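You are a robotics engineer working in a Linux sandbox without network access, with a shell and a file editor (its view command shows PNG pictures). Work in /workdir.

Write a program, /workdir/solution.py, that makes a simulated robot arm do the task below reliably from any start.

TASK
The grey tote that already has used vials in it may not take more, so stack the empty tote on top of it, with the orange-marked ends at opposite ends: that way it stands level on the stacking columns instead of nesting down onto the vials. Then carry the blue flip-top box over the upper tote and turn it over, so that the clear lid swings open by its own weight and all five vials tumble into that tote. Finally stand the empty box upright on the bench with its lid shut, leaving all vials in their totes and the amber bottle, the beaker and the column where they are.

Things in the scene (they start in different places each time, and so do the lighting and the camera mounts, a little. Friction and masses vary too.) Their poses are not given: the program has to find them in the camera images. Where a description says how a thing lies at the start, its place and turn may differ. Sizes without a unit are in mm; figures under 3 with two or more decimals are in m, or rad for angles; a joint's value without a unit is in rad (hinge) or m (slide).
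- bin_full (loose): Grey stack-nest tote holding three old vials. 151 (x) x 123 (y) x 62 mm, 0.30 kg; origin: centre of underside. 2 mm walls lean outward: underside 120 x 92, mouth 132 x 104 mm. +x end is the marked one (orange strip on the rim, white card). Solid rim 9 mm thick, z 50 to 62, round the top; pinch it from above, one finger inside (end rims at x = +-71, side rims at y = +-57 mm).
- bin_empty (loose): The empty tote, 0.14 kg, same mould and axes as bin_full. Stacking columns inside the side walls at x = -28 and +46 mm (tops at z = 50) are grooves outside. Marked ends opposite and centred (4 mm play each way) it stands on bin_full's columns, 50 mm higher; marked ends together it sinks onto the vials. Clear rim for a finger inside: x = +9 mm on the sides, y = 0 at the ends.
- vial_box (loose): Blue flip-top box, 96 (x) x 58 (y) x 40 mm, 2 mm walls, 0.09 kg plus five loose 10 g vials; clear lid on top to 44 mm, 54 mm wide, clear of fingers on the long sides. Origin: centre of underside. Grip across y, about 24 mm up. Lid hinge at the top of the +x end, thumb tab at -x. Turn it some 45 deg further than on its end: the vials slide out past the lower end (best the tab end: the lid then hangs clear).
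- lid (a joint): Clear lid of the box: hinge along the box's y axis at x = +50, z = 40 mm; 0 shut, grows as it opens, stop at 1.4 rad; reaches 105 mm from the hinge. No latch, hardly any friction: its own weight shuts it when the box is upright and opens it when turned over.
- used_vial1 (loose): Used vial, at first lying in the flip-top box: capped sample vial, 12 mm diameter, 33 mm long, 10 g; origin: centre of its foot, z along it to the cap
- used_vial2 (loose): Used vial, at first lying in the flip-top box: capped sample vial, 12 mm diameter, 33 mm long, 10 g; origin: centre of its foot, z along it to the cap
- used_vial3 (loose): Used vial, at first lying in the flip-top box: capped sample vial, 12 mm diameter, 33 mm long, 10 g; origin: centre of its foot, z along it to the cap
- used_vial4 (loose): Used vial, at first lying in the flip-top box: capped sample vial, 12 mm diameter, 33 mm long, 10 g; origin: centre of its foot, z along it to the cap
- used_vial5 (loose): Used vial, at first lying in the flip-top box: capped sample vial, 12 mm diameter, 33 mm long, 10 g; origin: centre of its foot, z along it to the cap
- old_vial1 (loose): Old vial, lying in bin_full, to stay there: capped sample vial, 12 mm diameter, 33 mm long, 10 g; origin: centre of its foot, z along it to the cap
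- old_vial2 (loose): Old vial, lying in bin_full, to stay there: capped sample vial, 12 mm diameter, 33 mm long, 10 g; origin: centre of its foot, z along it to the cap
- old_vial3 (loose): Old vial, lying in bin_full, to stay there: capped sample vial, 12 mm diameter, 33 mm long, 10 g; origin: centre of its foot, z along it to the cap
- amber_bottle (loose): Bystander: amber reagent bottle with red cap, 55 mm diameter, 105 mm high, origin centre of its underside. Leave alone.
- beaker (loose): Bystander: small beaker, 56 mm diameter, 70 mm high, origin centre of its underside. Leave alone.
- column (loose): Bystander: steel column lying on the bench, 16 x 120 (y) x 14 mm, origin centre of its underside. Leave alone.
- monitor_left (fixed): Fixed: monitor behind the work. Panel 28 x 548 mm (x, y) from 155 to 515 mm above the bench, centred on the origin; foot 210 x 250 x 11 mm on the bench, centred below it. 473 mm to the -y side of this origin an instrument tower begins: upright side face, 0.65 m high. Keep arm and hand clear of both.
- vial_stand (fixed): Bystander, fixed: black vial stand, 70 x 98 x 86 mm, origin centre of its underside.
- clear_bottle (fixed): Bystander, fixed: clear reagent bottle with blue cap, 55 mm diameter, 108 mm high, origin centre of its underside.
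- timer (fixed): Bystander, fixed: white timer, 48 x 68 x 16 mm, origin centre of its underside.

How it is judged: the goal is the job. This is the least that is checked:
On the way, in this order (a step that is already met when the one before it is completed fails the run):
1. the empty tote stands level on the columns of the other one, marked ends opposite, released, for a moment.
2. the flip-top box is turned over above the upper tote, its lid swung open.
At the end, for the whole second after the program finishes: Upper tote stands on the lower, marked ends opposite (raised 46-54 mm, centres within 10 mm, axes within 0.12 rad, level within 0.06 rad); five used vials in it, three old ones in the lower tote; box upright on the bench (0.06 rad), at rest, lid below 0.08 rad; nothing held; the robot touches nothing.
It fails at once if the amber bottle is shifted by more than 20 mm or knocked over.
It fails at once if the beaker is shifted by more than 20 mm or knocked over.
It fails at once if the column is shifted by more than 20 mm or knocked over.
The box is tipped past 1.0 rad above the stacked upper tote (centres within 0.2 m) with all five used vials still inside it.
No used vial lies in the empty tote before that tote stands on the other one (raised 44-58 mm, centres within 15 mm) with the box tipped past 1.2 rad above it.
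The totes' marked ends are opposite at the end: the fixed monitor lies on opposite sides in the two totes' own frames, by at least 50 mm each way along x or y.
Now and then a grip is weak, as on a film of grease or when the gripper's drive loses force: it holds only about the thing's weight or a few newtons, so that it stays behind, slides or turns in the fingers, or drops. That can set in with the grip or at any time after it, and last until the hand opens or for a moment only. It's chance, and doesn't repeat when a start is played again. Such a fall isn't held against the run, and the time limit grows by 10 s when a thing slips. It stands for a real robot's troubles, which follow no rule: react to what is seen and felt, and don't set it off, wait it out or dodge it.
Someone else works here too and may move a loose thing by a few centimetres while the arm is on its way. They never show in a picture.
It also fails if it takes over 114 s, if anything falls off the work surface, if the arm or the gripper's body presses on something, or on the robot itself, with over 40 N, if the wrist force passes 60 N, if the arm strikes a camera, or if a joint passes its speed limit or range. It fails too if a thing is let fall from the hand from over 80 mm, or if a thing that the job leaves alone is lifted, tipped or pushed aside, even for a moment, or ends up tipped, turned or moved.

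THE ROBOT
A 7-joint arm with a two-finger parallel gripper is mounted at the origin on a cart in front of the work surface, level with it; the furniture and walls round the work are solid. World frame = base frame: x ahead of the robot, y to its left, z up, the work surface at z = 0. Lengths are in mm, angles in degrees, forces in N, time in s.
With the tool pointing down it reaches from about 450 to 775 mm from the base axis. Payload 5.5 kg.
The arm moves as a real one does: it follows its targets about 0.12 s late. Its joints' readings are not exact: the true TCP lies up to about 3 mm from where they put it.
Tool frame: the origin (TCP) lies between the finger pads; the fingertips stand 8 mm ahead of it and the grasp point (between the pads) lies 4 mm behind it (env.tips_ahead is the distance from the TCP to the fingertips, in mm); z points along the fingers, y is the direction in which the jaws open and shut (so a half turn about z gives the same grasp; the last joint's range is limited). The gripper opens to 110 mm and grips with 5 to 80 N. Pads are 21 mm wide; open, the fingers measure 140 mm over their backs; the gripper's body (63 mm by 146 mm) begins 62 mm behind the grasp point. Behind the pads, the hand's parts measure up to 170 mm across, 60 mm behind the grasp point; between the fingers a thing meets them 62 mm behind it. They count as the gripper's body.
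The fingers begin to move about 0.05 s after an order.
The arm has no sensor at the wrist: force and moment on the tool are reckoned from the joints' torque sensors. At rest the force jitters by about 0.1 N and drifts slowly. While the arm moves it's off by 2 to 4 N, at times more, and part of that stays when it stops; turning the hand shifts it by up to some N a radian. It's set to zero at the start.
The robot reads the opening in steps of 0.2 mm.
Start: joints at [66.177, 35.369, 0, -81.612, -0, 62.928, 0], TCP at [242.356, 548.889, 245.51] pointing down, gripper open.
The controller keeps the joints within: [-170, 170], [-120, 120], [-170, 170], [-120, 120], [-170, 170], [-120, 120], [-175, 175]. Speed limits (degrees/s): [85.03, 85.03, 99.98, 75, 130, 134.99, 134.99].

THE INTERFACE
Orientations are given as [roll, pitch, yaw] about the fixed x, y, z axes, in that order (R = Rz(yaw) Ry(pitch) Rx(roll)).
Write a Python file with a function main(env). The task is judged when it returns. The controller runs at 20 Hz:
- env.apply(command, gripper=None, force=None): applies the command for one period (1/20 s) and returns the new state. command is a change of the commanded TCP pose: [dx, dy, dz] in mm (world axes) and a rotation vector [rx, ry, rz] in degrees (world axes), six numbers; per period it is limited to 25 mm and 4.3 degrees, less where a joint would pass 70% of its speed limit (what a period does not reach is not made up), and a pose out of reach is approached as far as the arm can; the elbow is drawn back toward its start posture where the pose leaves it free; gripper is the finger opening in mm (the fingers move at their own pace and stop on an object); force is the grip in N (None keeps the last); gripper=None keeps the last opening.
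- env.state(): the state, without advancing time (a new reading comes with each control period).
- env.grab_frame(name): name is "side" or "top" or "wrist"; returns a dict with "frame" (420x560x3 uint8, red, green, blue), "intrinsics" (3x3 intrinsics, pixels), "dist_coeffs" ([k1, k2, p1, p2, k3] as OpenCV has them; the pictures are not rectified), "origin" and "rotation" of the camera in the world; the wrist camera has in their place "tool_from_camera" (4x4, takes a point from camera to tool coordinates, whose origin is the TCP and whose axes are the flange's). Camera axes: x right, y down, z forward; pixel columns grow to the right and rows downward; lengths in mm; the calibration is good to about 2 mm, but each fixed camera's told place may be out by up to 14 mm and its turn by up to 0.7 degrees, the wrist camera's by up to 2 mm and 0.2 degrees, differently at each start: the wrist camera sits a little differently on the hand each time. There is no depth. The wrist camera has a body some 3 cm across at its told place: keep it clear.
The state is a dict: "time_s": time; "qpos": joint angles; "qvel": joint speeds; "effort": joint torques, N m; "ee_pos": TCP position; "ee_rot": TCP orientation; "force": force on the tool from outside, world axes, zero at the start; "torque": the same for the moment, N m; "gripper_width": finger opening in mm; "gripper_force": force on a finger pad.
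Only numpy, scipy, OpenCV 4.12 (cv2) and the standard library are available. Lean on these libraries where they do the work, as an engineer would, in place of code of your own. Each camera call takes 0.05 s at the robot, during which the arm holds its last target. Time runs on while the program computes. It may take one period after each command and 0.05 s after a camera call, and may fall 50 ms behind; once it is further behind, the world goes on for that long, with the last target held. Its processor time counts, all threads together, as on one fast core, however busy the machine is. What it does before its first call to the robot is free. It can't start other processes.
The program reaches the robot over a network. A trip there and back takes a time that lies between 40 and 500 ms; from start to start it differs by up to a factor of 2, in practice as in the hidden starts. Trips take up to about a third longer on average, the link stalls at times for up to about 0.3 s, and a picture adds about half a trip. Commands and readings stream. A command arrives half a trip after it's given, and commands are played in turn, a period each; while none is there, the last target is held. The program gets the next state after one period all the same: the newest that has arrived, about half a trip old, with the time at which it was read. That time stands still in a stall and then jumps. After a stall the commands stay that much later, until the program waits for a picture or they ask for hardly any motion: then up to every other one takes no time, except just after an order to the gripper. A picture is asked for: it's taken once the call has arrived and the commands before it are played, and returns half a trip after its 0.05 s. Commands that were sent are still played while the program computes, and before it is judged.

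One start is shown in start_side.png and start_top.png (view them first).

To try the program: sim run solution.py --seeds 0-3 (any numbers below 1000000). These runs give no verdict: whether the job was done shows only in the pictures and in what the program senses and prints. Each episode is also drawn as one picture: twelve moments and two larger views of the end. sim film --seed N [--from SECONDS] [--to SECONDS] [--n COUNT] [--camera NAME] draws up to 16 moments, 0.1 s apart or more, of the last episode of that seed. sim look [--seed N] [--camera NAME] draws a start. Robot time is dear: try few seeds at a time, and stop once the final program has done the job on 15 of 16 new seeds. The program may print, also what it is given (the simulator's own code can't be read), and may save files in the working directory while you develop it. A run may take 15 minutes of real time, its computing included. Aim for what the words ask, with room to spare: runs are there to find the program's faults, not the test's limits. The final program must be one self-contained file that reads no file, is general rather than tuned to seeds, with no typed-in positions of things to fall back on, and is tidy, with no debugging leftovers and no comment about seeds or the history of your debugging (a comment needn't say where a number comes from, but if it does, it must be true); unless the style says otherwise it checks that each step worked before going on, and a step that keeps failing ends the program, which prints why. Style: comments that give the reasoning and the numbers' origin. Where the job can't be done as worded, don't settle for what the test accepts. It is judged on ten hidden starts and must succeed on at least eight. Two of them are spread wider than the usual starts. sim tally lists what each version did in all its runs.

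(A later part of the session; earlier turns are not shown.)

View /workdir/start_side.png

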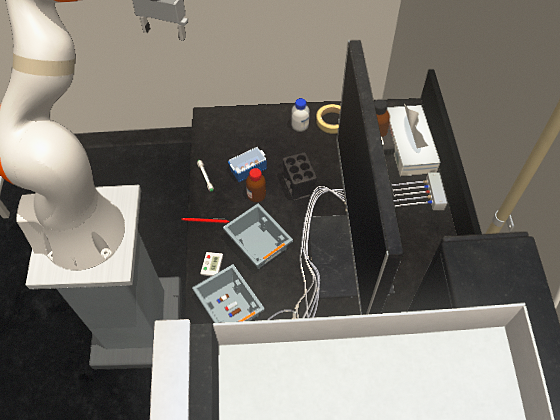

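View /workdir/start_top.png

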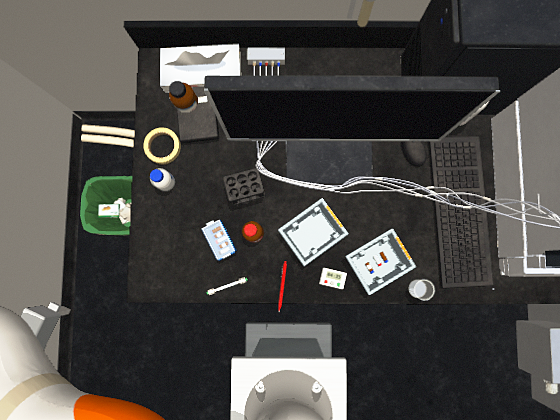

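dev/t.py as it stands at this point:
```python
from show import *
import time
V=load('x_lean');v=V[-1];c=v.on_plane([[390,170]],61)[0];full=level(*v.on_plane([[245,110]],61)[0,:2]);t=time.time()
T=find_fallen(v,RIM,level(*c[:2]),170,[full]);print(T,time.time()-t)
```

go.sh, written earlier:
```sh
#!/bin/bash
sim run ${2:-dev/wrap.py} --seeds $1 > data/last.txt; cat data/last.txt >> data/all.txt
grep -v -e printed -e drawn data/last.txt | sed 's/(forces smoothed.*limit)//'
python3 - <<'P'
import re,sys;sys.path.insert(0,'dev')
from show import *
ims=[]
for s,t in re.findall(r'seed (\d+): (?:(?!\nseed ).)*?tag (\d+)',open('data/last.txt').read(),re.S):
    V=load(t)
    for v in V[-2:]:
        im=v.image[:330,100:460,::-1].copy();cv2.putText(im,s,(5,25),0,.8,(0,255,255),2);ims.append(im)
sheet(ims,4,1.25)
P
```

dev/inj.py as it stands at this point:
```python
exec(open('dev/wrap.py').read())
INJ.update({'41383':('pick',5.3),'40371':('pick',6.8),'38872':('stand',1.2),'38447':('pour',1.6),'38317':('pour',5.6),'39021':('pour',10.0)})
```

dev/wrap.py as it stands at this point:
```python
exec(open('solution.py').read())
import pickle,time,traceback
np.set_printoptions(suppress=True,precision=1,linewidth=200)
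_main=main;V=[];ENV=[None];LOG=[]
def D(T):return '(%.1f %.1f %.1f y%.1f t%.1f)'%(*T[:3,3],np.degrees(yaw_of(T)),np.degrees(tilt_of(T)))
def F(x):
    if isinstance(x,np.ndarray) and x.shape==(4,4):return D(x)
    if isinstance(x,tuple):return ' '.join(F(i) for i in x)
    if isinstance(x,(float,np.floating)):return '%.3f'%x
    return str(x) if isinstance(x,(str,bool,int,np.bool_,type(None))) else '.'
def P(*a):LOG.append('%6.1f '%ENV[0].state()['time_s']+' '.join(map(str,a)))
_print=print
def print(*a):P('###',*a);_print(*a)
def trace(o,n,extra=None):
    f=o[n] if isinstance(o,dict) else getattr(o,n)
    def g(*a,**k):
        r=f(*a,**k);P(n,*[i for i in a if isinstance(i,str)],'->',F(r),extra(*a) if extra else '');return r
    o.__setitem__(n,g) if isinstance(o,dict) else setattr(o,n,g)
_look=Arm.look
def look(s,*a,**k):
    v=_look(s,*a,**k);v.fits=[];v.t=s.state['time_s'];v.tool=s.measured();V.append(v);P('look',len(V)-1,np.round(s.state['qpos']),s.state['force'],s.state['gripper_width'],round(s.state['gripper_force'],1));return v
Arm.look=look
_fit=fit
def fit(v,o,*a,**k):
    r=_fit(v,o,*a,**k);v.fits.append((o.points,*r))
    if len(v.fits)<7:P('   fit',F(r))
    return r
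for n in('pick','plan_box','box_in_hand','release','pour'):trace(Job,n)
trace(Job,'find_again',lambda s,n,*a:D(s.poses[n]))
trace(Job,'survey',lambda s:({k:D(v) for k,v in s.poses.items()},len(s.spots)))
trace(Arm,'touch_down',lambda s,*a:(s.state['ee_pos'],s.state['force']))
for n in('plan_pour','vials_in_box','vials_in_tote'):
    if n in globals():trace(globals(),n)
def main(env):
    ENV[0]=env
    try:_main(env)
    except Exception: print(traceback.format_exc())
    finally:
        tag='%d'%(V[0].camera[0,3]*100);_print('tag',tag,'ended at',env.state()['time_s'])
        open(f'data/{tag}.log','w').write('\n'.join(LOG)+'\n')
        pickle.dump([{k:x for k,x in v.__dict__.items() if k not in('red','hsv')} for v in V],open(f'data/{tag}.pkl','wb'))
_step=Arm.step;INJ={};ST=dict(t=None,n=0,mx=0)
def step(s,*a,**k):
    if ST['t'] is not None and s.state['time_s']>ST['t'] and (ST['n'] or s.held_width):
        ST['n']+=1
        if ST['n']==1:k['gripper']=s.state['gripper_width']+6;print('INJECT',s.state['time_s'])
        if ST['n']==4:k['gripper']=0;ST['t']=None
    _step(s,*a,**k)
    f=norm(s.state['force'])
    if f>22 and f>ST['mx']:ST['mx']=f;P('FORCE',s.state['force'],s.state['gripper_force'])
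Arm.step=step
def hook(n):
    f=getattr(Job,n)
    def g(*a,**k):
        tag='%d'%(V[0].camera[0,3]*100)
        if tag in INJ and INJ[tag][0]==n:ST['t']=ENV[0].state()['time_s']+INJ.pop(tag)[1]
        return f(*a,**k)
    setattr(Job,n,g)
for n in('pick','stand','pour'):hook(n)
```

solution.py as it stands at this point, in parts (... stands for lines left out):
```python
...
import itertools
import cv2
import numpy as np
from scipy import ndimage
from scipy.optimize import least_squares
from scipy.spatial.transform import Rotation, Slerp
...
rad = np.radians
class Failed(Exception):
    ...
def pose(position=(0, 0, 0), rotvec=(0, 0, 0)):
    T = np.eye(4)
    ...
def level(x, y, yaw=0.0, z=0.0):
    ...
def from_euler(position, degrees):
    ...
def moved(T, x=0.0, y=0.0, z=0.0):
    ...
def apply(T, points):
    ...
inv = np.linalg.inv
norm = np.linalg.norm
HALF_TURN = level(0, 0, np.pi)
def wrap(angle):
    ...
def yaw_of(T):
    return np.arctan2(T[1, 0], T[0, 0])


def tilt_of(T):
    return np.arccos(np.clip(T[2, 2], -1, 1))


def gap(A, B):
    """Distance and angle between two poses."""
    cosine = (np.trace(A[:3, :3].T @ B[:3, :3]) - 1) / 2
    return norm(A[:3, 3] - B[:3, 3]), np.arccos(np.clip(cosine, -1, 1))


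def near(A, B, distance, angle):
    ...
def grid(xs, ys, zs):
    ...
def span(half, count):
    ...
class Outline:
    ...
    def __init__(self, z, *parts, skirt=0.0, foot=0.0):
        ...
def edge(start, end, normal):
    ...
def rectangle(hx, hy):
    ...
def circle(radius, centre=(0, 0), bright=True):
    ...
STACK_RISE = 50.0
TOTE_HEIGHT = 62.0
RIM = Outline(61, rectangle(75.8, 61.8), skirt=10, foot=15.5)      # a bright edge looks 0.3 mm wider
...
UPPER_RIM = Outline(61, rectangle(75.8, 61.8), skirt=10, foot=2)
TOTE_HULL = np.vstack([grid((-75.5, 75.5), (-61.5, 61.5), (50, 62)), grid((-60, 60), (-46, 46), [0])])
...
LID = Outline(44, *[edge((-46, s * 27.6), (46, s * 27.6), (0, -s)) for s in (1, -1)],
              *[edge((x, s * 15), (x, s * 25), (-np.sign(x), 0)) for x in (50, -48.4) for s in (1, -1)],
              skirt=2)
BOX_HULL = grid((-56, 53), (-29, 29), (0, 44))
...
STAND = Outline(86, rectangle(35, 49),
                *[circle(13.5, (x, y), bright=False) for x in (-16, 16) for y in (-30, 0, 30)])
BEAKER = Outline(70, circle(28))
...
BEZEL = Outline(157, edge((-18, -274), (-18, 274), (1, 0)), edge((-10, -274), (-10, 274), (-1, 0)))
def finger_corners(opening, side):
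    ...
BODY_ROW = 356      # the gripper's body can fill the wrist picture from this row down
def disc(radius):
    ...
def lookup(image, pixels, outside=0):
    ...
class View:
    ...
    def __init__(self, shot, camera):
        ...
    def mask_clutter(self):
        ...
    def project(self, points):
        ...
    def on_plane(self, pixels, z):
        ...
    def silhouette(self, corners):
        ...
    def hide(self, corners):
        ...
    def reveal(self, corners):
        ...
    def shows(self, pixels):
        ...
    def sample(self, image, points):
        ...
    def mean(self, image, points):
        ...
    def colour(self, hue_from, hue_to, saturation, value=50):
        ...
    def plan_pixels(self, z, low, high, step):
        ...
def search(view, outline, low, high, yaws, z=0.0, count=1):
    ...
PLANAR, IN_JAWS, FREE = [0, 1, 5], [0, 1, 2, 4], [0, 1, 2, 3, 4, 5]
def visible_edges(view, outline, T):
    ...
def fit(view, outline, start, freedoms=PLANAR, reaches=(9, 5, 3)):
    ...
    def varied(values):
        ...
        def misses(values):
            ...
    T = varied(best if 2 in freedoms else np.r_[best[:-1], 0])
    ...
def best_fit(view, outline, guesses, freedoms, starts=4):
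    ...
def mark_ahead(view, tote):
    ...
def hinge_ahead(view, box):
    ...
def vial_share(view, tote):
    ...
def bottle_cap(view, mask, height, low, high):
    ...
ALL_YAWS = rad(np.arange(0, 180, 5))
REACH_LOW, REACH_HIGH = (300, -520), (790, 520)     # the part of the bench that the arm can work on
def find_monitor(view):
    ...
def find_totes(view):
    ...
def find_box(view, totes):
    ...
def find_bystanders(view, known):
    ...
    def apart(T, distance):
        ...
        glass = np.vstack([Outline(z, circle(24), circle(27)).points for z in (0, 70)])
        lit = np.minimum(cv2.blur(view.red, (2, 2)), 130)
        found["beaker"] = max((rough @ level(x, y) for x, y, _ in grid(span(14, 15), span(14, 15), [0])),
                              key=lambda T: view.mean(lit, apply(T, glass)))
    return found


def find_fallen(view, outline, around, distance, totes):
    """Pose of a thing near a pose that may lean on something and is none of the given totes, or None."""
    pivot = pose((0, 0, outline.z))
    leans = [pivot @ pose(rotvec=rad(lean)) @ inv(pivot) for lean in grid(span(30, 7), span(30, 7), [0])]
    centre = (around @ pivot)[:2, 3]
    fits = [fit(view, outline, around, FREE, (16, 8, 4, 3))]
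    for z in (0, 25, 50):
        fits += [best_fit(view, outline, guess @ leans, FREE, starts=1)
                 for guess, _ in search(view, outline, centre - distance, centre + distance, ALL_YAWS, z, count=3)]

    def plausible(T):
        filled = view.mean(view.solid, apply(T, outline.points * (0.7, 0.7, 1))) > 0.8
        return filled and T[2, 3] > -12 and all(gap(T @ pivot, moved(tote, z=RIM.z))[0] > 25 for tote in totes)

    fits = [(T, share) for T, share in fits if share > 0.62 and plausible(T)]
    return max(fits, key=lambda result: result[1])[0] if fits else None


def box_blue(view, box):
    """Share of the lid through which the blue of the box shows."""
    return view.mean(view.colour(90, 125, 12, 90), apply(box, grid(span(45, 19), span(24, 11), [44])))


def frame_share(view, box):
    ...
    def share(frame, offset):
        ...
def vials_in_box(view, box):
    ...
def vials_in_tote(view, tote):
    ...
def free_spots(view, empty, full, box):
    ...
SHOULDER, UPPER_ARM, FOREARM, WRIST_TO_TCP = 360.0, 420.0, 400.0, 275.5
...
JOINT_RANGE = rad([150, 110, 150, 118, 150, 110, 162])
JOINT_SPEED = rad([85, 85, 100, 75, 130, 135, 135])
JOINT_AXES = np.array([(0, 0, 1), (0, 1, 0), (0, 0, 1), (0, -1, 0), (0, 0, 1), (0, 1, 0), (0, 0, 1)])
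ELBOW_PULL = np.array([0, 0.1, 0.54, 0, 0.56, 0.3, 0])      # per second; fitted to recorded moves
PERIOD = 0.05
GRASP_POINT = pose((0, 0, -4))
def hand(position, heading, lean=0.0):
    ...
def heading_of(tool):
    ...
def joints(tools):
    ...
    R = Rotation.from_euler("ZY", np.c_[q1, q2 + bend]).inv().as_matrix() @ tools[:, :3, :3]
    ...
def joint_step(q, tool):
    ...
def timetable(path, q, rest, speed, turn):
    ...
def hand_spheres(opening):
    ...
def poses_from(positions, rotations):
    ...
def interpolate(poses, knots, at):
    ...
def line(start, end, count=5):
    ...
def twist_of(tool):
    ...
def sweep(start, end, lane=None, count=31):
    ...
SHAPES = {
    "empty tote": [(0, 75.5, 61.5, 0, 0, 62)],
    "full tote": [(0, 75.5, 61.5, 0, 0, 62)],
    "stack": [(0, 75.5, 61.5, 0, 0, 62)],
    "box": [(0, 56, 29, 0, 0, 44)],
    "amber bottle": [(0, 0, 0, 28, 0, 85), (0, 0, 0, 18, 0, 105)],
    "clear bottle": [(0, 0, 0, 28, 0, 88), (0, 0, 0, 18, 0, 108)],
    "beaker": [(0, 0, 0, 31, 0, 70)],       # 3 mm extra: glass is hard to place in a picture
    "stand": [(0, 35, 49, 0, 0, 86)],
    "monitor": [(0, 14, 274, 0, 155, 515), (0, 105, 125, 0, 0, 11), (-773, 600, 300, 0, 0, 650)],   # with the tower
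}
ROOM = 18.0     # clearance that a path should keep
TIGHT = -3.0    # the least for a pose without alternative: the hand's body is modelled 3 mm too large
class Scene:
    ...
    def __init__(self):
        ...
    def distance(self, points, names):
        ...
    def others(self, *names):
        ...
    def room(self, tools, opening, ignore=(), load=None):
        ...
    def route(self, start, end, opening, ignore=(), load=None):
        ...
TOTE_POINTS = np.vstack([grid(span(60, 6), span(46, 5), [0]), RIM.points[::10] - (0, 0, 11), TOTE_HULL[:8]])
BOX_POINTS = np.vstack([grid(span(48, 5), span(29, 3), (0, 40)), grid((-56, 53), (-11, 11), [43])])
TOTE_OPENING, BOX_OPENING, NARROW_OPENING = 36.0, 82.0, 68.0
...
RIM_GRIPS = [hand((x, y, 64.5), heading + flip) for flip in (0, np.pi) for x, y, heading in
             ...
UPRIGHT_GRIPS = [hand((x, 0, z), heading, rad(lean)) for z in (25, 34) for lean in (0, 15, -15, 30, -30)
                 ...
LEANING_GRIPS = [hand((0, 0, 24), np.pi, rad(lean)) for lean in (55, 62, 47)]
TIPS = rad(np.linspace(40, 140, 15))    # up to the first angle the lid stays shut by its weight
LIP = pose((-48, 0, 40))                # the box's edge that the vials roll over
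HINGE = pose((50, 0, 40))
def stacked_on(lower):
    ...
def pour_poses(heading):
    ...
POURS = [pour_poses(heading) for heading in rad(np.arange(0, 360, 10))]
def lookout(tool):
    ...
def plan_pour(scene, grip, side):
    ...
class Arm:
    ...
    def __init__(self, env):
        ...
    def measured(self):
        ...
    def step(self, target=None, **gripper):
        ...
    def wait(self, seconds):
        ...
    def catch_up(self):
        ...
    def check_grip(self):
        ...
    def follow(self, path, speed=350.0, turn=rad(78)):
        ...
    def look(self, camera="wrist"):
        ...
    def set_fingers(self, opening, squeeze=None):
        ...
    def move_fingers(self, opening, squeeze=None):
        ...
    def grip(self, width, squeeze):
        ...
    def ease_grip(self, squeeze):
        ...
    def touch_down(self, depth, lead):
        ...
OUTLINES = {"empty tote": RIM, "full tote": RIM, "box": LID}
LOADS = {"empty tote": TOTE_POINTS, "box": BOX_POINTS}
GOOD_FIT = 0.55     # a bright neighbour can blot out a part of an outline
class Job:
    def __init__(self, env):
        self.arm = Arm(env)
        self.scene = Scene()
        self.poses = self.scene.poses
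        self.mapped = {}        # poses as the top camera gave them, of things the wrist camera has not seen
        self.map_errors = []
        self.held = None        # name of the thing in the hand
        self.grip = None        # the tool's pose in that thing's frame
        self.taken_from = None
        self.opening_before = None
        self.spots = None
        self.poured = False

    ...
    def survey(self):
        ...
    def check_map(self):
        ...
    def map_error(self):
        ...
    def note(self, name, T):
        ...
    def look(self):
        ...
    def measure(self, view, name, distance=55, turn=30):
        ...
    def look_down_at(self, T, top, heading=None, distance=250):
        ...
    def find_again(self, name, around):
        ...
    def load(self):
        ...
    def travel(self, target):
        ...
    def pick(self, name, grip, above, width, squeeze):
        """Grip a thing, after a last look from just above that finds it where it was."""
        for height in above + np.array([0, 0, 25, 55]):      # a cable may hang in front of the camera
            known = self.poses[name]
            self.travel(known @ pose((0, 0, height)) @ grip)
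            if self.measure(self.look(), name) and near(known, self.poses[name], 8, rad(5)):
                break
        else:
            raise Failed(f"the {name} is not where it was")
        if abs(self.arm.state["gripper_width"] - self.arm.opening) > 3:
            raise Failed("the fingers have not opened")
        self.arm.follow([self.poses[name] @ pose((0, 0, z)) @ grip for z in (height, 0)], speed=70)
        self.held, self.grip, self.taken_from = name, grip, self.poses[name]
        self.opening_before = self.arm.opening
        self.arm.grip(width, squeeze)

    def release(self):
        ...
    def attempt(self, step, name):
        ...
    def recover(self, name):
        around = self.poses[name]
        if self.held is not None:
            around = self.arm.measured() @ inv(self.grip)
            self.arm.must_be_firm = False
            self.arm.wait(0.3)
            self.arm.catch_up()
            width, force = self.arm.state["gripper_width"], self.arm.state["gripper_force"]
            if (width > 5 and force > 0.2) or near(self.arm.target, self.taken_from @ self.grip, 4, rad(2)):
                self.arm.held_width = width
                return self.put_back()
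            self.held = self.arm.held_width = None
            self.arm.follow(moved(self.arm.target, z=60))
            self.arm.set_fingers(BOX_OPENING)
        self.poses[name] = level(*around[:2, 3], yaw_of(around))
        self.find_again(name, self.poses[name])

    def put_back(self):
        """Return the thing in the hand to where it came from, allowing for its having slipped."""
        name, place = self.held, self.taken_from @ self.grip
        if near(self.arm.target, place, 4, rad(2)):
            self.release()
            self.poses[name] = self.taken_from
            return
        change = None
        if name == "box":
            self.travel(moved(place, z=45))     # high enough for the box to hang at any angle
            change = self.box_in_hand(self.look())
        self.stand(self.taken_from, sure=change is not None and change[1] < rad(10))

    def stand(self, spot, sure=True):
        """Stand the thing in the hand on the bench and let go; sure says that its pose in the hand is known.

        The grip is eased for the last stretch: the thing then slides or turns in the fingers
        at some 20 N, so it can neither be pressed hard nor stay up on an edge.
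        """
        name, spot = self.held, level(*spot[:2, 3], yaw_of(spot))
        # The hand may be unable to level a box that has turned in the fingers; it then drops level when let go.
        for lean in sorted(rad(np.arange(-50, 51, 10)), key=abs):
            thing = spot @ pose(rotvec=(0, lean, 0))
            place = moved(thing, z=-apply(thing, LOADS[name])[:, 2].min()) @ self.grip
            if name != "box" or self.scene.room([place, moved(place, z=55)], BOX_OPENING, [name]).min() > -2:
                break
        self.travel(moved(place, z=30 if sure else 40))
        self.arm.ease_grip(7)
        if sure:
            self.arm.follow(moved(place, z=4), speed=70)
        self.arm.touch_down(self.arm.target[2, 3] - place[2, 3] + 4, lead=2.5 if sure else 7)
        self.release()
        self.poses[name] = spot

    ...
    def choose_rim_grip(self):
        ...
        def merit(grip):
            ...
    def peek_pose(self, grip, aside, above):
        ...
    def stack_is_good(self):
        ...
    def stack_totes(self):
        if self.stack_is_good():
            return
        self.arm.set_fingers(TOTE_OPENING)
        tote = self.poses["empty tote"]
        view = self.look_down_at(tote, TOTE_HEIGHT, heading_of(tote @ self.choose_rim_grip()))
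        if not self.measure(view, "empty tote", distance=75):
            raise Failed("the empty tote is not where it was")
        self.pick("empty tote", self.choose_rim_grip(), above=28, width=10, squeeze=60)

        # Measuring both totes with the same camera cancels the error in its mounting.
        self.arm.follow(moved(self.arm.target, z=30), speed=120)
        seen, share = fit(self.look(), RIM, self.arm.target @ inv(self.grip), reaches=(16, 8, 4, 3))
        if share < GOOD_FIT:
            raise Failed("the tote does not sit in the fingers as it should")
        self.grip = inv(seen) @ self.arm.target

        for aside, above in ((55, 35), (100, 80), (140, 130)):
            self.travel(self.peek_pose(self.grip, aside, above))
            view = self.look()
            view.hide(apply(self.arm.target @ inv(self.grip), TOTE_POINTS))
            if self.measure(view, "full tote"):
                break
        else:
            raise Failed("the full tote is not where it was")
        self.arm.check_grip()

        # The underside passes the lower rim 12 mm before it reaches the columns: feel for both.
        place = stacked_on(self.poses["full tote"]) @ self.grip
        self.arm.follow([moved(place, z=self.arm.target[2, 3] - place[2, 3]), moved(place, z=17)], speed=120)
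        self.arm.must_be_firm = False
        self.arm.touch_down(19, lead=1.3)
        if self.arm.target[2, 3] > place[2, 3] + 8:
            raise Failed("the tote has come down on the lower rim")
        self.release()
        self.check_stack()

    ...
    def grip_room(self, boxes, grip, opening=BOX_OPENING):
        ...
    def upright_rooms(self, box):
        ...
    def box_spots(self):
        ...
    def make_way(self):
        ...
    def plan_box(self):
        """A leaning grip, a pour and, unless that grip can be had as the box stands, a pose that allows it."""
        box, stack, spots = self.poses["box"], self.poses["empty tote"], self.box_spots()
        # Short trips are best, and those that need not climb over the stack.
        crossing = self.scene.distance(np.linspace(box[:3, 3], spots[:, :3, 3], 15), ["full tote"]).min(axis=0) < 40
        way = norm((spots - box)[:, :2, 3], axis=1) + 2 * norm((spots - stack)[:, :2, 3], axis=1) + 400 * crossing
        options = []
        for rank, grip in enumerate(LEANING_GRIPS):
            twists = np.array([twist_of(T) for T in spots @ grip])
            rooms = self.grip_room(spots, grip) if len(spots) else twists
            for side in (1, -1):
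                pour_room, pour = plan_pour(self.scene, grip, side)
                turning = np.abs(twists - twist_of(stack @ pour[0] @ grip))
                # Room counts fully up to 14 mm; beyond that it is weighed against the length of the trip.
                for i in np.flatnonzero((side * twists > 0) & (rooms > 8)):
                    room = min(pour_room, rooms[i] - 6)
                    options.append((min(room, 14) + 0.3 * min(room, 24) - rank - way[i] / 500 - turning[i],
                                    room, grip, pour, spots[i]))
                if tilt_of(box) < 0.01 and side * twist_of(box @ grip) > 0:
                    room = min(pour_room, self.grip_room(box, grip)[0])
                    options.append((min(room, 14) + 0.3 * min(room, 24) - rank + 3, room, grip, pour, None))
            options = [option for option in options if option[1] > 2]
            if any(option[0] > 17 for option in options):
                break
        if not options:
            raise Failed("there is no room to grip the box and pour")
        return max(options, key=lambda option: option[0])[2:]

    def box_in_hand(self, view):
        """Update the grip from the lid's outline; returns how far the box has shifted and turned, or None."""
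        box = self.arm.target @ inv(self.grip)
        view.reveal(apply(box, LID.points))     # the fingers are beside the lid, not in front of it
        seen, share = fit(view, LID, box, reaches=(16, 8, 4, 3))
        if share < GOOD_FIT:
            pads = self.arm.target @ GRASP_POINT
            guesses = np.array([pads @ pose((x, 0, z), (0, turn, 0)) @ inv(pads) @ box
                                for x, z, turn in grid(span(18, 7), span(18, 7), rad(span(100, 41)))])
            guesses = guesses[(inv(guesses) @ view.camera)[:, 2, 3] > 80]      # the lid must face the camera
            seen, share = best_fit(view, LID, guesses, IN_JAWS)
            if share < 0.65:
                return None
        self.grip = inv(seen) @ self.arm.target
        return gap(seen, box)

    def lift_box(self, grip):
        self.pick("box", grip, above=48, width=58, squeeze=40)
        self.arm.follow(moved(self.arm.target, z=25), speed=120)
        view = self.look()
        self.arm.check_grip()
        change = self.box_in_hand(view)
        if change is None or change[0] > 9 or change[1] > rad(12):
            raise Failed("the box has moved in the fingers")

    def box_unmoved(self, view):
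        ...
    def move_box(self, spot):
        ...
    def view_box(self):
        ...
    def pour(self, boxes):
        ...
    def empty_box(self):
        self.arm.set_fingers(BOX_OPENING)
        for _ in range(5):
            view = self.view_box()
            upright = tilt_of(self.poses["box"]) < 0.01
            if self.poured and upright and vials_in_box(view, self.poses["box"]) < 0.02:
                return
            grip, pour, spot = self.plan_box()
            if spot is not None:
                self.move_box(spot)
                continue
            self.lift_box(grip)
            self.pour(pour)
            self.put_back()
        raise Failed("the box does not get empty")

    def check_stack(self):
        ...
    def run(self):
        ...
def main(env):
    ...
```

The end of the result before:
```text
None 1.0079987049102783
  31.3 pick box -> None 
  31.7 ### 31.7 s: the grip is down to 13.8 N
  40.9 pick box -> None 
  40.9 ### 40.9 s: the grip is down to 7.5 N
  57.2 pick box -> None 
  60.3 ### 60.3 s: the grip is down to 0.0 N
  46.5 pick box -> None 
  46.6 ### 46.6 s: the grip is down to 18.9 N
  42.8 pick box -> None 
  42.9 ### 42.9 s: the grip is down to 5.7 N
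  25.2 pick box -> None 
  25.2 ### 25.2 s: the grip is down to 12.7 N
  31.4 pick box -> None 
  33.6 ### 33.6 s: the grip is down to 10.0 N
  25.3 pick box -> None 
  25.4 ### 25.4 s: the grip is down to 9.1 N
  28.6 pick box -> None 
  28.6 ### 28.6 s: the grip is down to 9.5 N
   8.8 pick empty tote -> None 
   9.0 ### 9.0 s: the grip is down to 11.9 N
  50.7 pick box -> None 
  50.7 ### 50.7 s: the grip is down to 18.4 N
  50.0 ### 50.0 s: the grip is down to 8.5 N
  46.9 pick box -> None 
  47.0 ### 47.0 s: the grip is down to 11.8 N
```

```bash
cd /workdir; python3 - <<'E'
exec(open('dev/ed.py').read())
R('''def find_fallen(''','''def poses_by_strip(view):
    """For each orange patch, the poses of a tote leaning on the bench that would put its strip there."""
    turns = np.array([pose(rotvec=rad(lean)) for lean in grid(span(64, 17), span(64, 17), [0]) if norm(lean) < 70])
    turns = np.concatenate([level(0, 0, yaw) @ turns for yaw in rad(np.arange(0, 360, 8))])
    turns[:, 2, 3] = -apply(turns, TOTE_HULL)[..., 2].min(axis=1)
    middles = apply(turns, [(71, 0, TOTE_HEIGHT)])[:, 0]
    for patch in cv2.findContours(view.colour(8, 32, 110, 140), cv2.RETR_EXTERNAL, cv2.CHAIN_APPROX_NONE)[0]:
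        centre, (length, width), angle = cv2.minAreaRect(patch)
        if length < width:
            length, width, angle = width, length, angle + 90
        if length < max(30, 3 * width):
            continue
        guesses = turns.copy()
        guesses[:, :2, 3] = (view.on_plane([centre], middles[:, 2:]) - middles)[:, :2]
        ends = [view.project(apply(guesses, [(71, y, TOTE_HEIGHT)])[:, 0]) for y in (35, -35)]
        seen = length * np.array([np.cos(rad(angle)), np.sin(rad(angle))])
        match = np.minimum(norm(ends[0] - ends[1] - seen, axis=1), norm(ends[1] - ends[0] - seen, axis=1)) < 0.14 * length
        if match.any():
            yield guesses[match]


def find_fallen(''')
R('''
    def plausible(T):''','''    if outline is RIM:
        fits += [best_fit(view, outline, guesses, FREE, starts=5) for guesses in poses_by_strip(view)]

    def plausible(T):''')
R("filled and T[2, 3] > -12","filled and T[2, 3] > -12")
W()
E
cat >> dev/t.py <<'E'
ims=[]
for v in V[-2:]:
  im=v.image[...,::-1].copy();ims.append(im)
  for g in poses_by_strip(v):
    T,q=best_fit(v,RIM,g,FREE,5);print(len(g),T[:3,3],np.degrees(tilt_of(T)),q,apply(T,TOTE_HULL)[:,2].min())
    for u in v.project(apply(T,np.vstack([RIM.points,TOTE_HULL]))):cv2.circle(im,tuple(u.round().astype(int)),1,(0,200,0),-1)
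sheet(ims,2,1.3)
E
python3 dev/t.py
```

View /workdir/dev/m.png

```text
[[ 7.28253466e-01  6.02211232e-01 -3.27090998e-01  3.90502437e+02]
 [-6.77432201e-01  5.60443186e-01 -4.76433676e-01  1.28017624e+02]
 [-1.03597790e-01  5.68546451e-01  8.16101973e-01  3.41393906e+01]
 [ 0.00000000e+00  0.00000000e+00  0.00000000e+00  1.00000000e+00]] 1.4669549465179443
74 [502.14060359 191.54594131  55.29231529] 66.54600860978209 0.16346153846153846 5.338501444650767
10 [514.52667286 156.99296283  45.03612549] 67.53926650244568 0.09859154929577464 -5.261106269072414
247 [420.40831073 147.5464597   37.99516355] 41.918906938400404 0.4722222222222222 -9.83951456011875
396 [467.68934592 218.98798114  -0.89199539] 0.3119430252866028 0.9861111111111112 -1.2609676460011772
81 [390.50243687 128.0176237   34.13939055] 35.30353131778412 0.8709677419354839 1.7703863865698821
```

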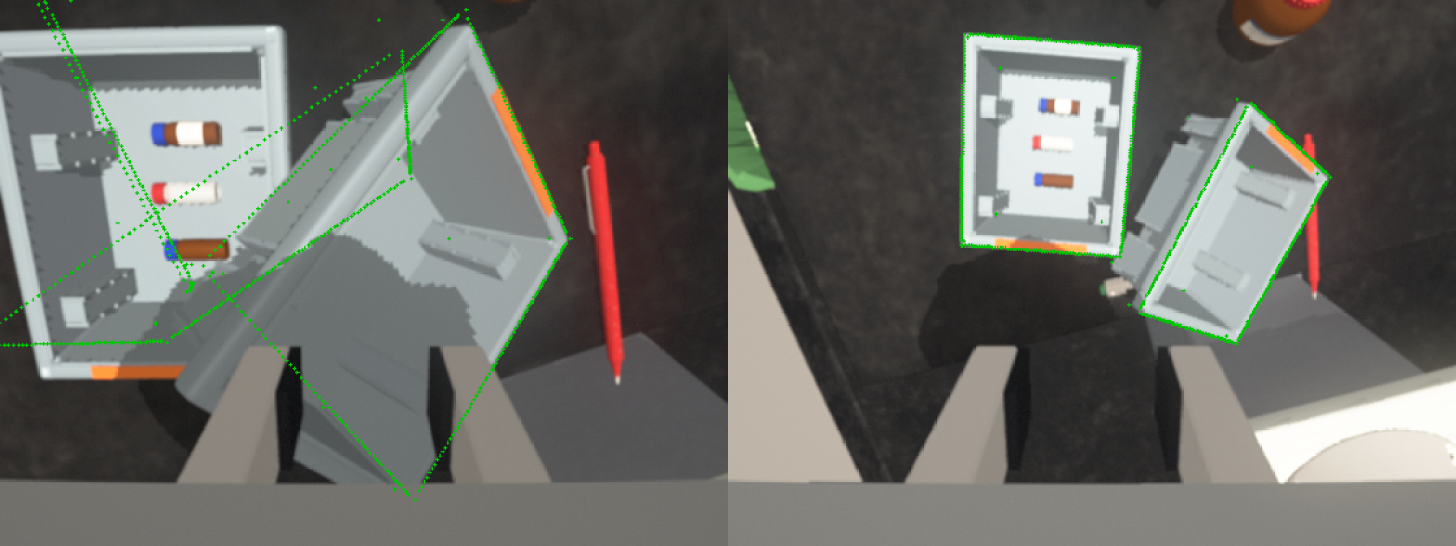

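```bash
cd /workdir; python3 - <<'E'
exec(open('dev/ed.py').read())
B("    leans = [pivot @ pose(rotvec","def box_blue",'''
    def plausible(T):
        filled = view.mean(view.solid, apply(T, outline.points * (0.7, 0.7, 1))) > 0.8
        is_full_tote = outline is RIM and T[2, 3] < 9 and vial_share(view, T) > 0.035
        return (filled and not is_full_tote and T[2, 3] > -12
                and all(gap(T @ pivot, moved(tote, z=RIM.z))[0] > 25 for tote in totes))

    T, share = fit(view, outline, around, FREE, (16, 8, 4, 3))
    if share > 0.85 and plausible(T):
        return T
    fits = [(T, share)]
    leans = [pivot @ pose(rotvec=rad(lean)) @ inv(pivot) for lean in grid(span(30, 7), span(30, 7), [0])]
    centre = (around @ pivot)[:2, 3]
    for z in (0, 25, 50):
        fits += [best_fit(view, outline, guess @ leans, FREE, starts=1)
                 for guess, _ in search(view, outline, centre - distance, centre + distance, ALL_YAWS, z, count=3)]
    if outline is RIM:
        fits += [best_fit(view, outline, guesses, FREE, starts=5) for guesses in poses_by_strip(view)]
    fits = [(T, share) for T, share in fits if share > 0.62 and plausible(T)]
    return max(fits, key=lambda result: result[1])[0] if fits else None


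''')
R('''        if share < GOOD_FIT:
            raise Failed("the tote does not sit in the fingers as it should")
        self.grip = inv(seen) @ self.arm.target
''','''        self.arm.check_grip()
        if share > GOOD_FIT:        # without it, the mounting's 2 mm still fit into the 4 mm of play
            self.grip = inv(seen) @ self.arm.target
''')
R('''        self.opening_before = self.arm.opening
''','''        self.opening_before = self.arm.opening
        if on_bench(self.taken_from) or name not in self.homes:
            self.homes[name] = self.taken_from
''')
R('''        self.opening_before = None
''','''        self.opening_before = None
        self.homes = {}         # where each thing last stood flat on the bench
''')
B("        name, place = self.held, self.taken_from","    def stand(",'''        name, change = self.held, None
        if name == "box":
            self.travel(moved(self.homes[name] @ self.grip, z=45))      # high enough for the box to hang at any angle
            change = self.box_in_hand(self.look())
        self.stand(self.homes[name], sure=change is not None and change[1] < rad(10))

''')
B("            width, force = self.arm.state[\"gripper_width\"], self.arm.state[\"gripper_force\"]\n            if (width","            self.held = self.arm.held_width = None",'''            if near(self.arm.target, self.taken_from @ self.grip, 8, rad(2)):       # it has hardly been lifted
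                self.release()
                self.poses[name] = self.taken_from
                return
            if self.arm.state["gripper_width"] > 5 and self.arm.state["gripper_force"] > 0.2:
                self.arm.held_width = self.arm.state["gripper_width"]
                self.put_back()
                return
''')
R('''def gap(A, B):''','''def on_bench(T):
    return abs(T[2, 3]) < 1 and tilt_of(T) < 0.01


def gap(A, B):''')
R("if tilt_of(box) < 0.01 and side","if on_bench(box) and side")
R('''            upright = tilt_of(self.poses["box"]) < 0.01
            if self.poured and upright and''','''            if self.poured and on_bench(self.poses["box"]) and''')
W()
s=open('dev/wrap.py').read()
s=s[:s.index('def hook(n)')]+'''def hook(n):
    f=getattr(Job,n)
    def g(*a,**k):
        tag='%d'%(V[0].camera[0,3]*100)
        if tag in INJ and INJ[tag][0]==n and not ST['n']:ST['t']=ENV[0].state()['time_s']+INJ[tag][1]
        return f(*a,**k)
    setattr(Job,n,g)
for n in('pick','stand','pour'):hook(n)
'''
open('dev/wrap.py','w').write(s)
E
cat > dev/inj.py <<'E'
exec(open('dev/wrap.py').read())
INJ.update({'41383':('pick',5.0),'40371':('pick',7.3),'38872':('pick',6.2),'38447':('pour',1.2),'39021':('pour',10.3),'40509':('none',0)})
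E
dev/go.sh 0,1,6,5,23,22 dev/inj.py
```

View /workdir/dev/m.png

```text
seed 0: ran (87.54 s, 5.57 s of it while the program computed)
  peaks : {'wrist_N': 22.98, 'joint_speed': 0.54}
    13.5 s: the grip is down to 22.6 N
    INJECT 21.5333
    21.9 s: the grip is down to 0.0 N
    The totes are stacked and the box is empty; 5 of its 5 vials show in the upper tote.
    tag 41383 ended at 86.1417
seed 1: ran (111.77 s, 8.48 s of it while the program computed)
  peaks : {'wrist_N': 54.62, 'joint_speed': 0.55}
    INJECT 15.3333
    15.7 s: the opening went from 9.9 to 12.6 mm
    27.4 s: the opening went from 10.2 to 0.5 mm
    44.2 s: the tote has come down on the lower rim
    The totes are stacked and the box is empty; 5 of its 5 vials show in the upper tote.
    tag 40371 ended at 110.3417
seed 6: ran (34.26 s, 9.46 s of it while the program computed)
  peaks : {'wrist_N': 4.53, 'joint_speed': 0.5}
    INJECT 15.9083
    16.4 s: the grip is down to 0.0 N
    22.4 s: the empty tote is not to be found right side up
    24.9 s: the empty tote is not to be found right side up
    27.3 s: the empty tote is not to be found right side up
    32.7 s: no grip on the rim has room
    Giving up: handling the empty tote keeps failing.
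    tag 38872 ended at 32.7167
seed 5: ran (63.51 s, 6.17 s of it while the program computed)
  peaks : {'wrist_N': 25.7, 'joint_speed': 0.56}
    42.6 s: the grip is down to 10.3 N
    INJECT 51.7667
    52.1 s: the opening went from 57.8 to 60.5 mm
    54.5 s: the box is not to be found right side up
    56.2 s: the box is not to be found right side up
    62.0 s: the box is not to be seen upright with its lid shut
    Giving up: handling the box keeps failing.
    tag 38447 ended at 62.125
seed 23: stopped at 78.33 s: the force at the wrist passed 60 N (78.33 s, 3.32 s of it while the program computed)
  peaks : {'wrist_N': 60.0, 'joint_speed': 0.55}; upsets: ['bin_empty was moved 27 mm at 3.2 s']
    12.6 s: the grip is down to 9.8 N
    18.4 s: the grip is down to 28.5 N
    26.6 s: the grip is down to 29.6 N
    INJECT 77.55
    78.1 s: the hand met 22 N on its way
seed 22: ran (59.35 s, 2.66 s of it while the program computed)
  peaks : {'wrist_N': 20.4, 'joint_speed': 0.56}
    The totes are stacked and the box is empty; 5 of its 5 vials show in the upper tote.
    tag 40509 ended at 57.9417
6 run
```

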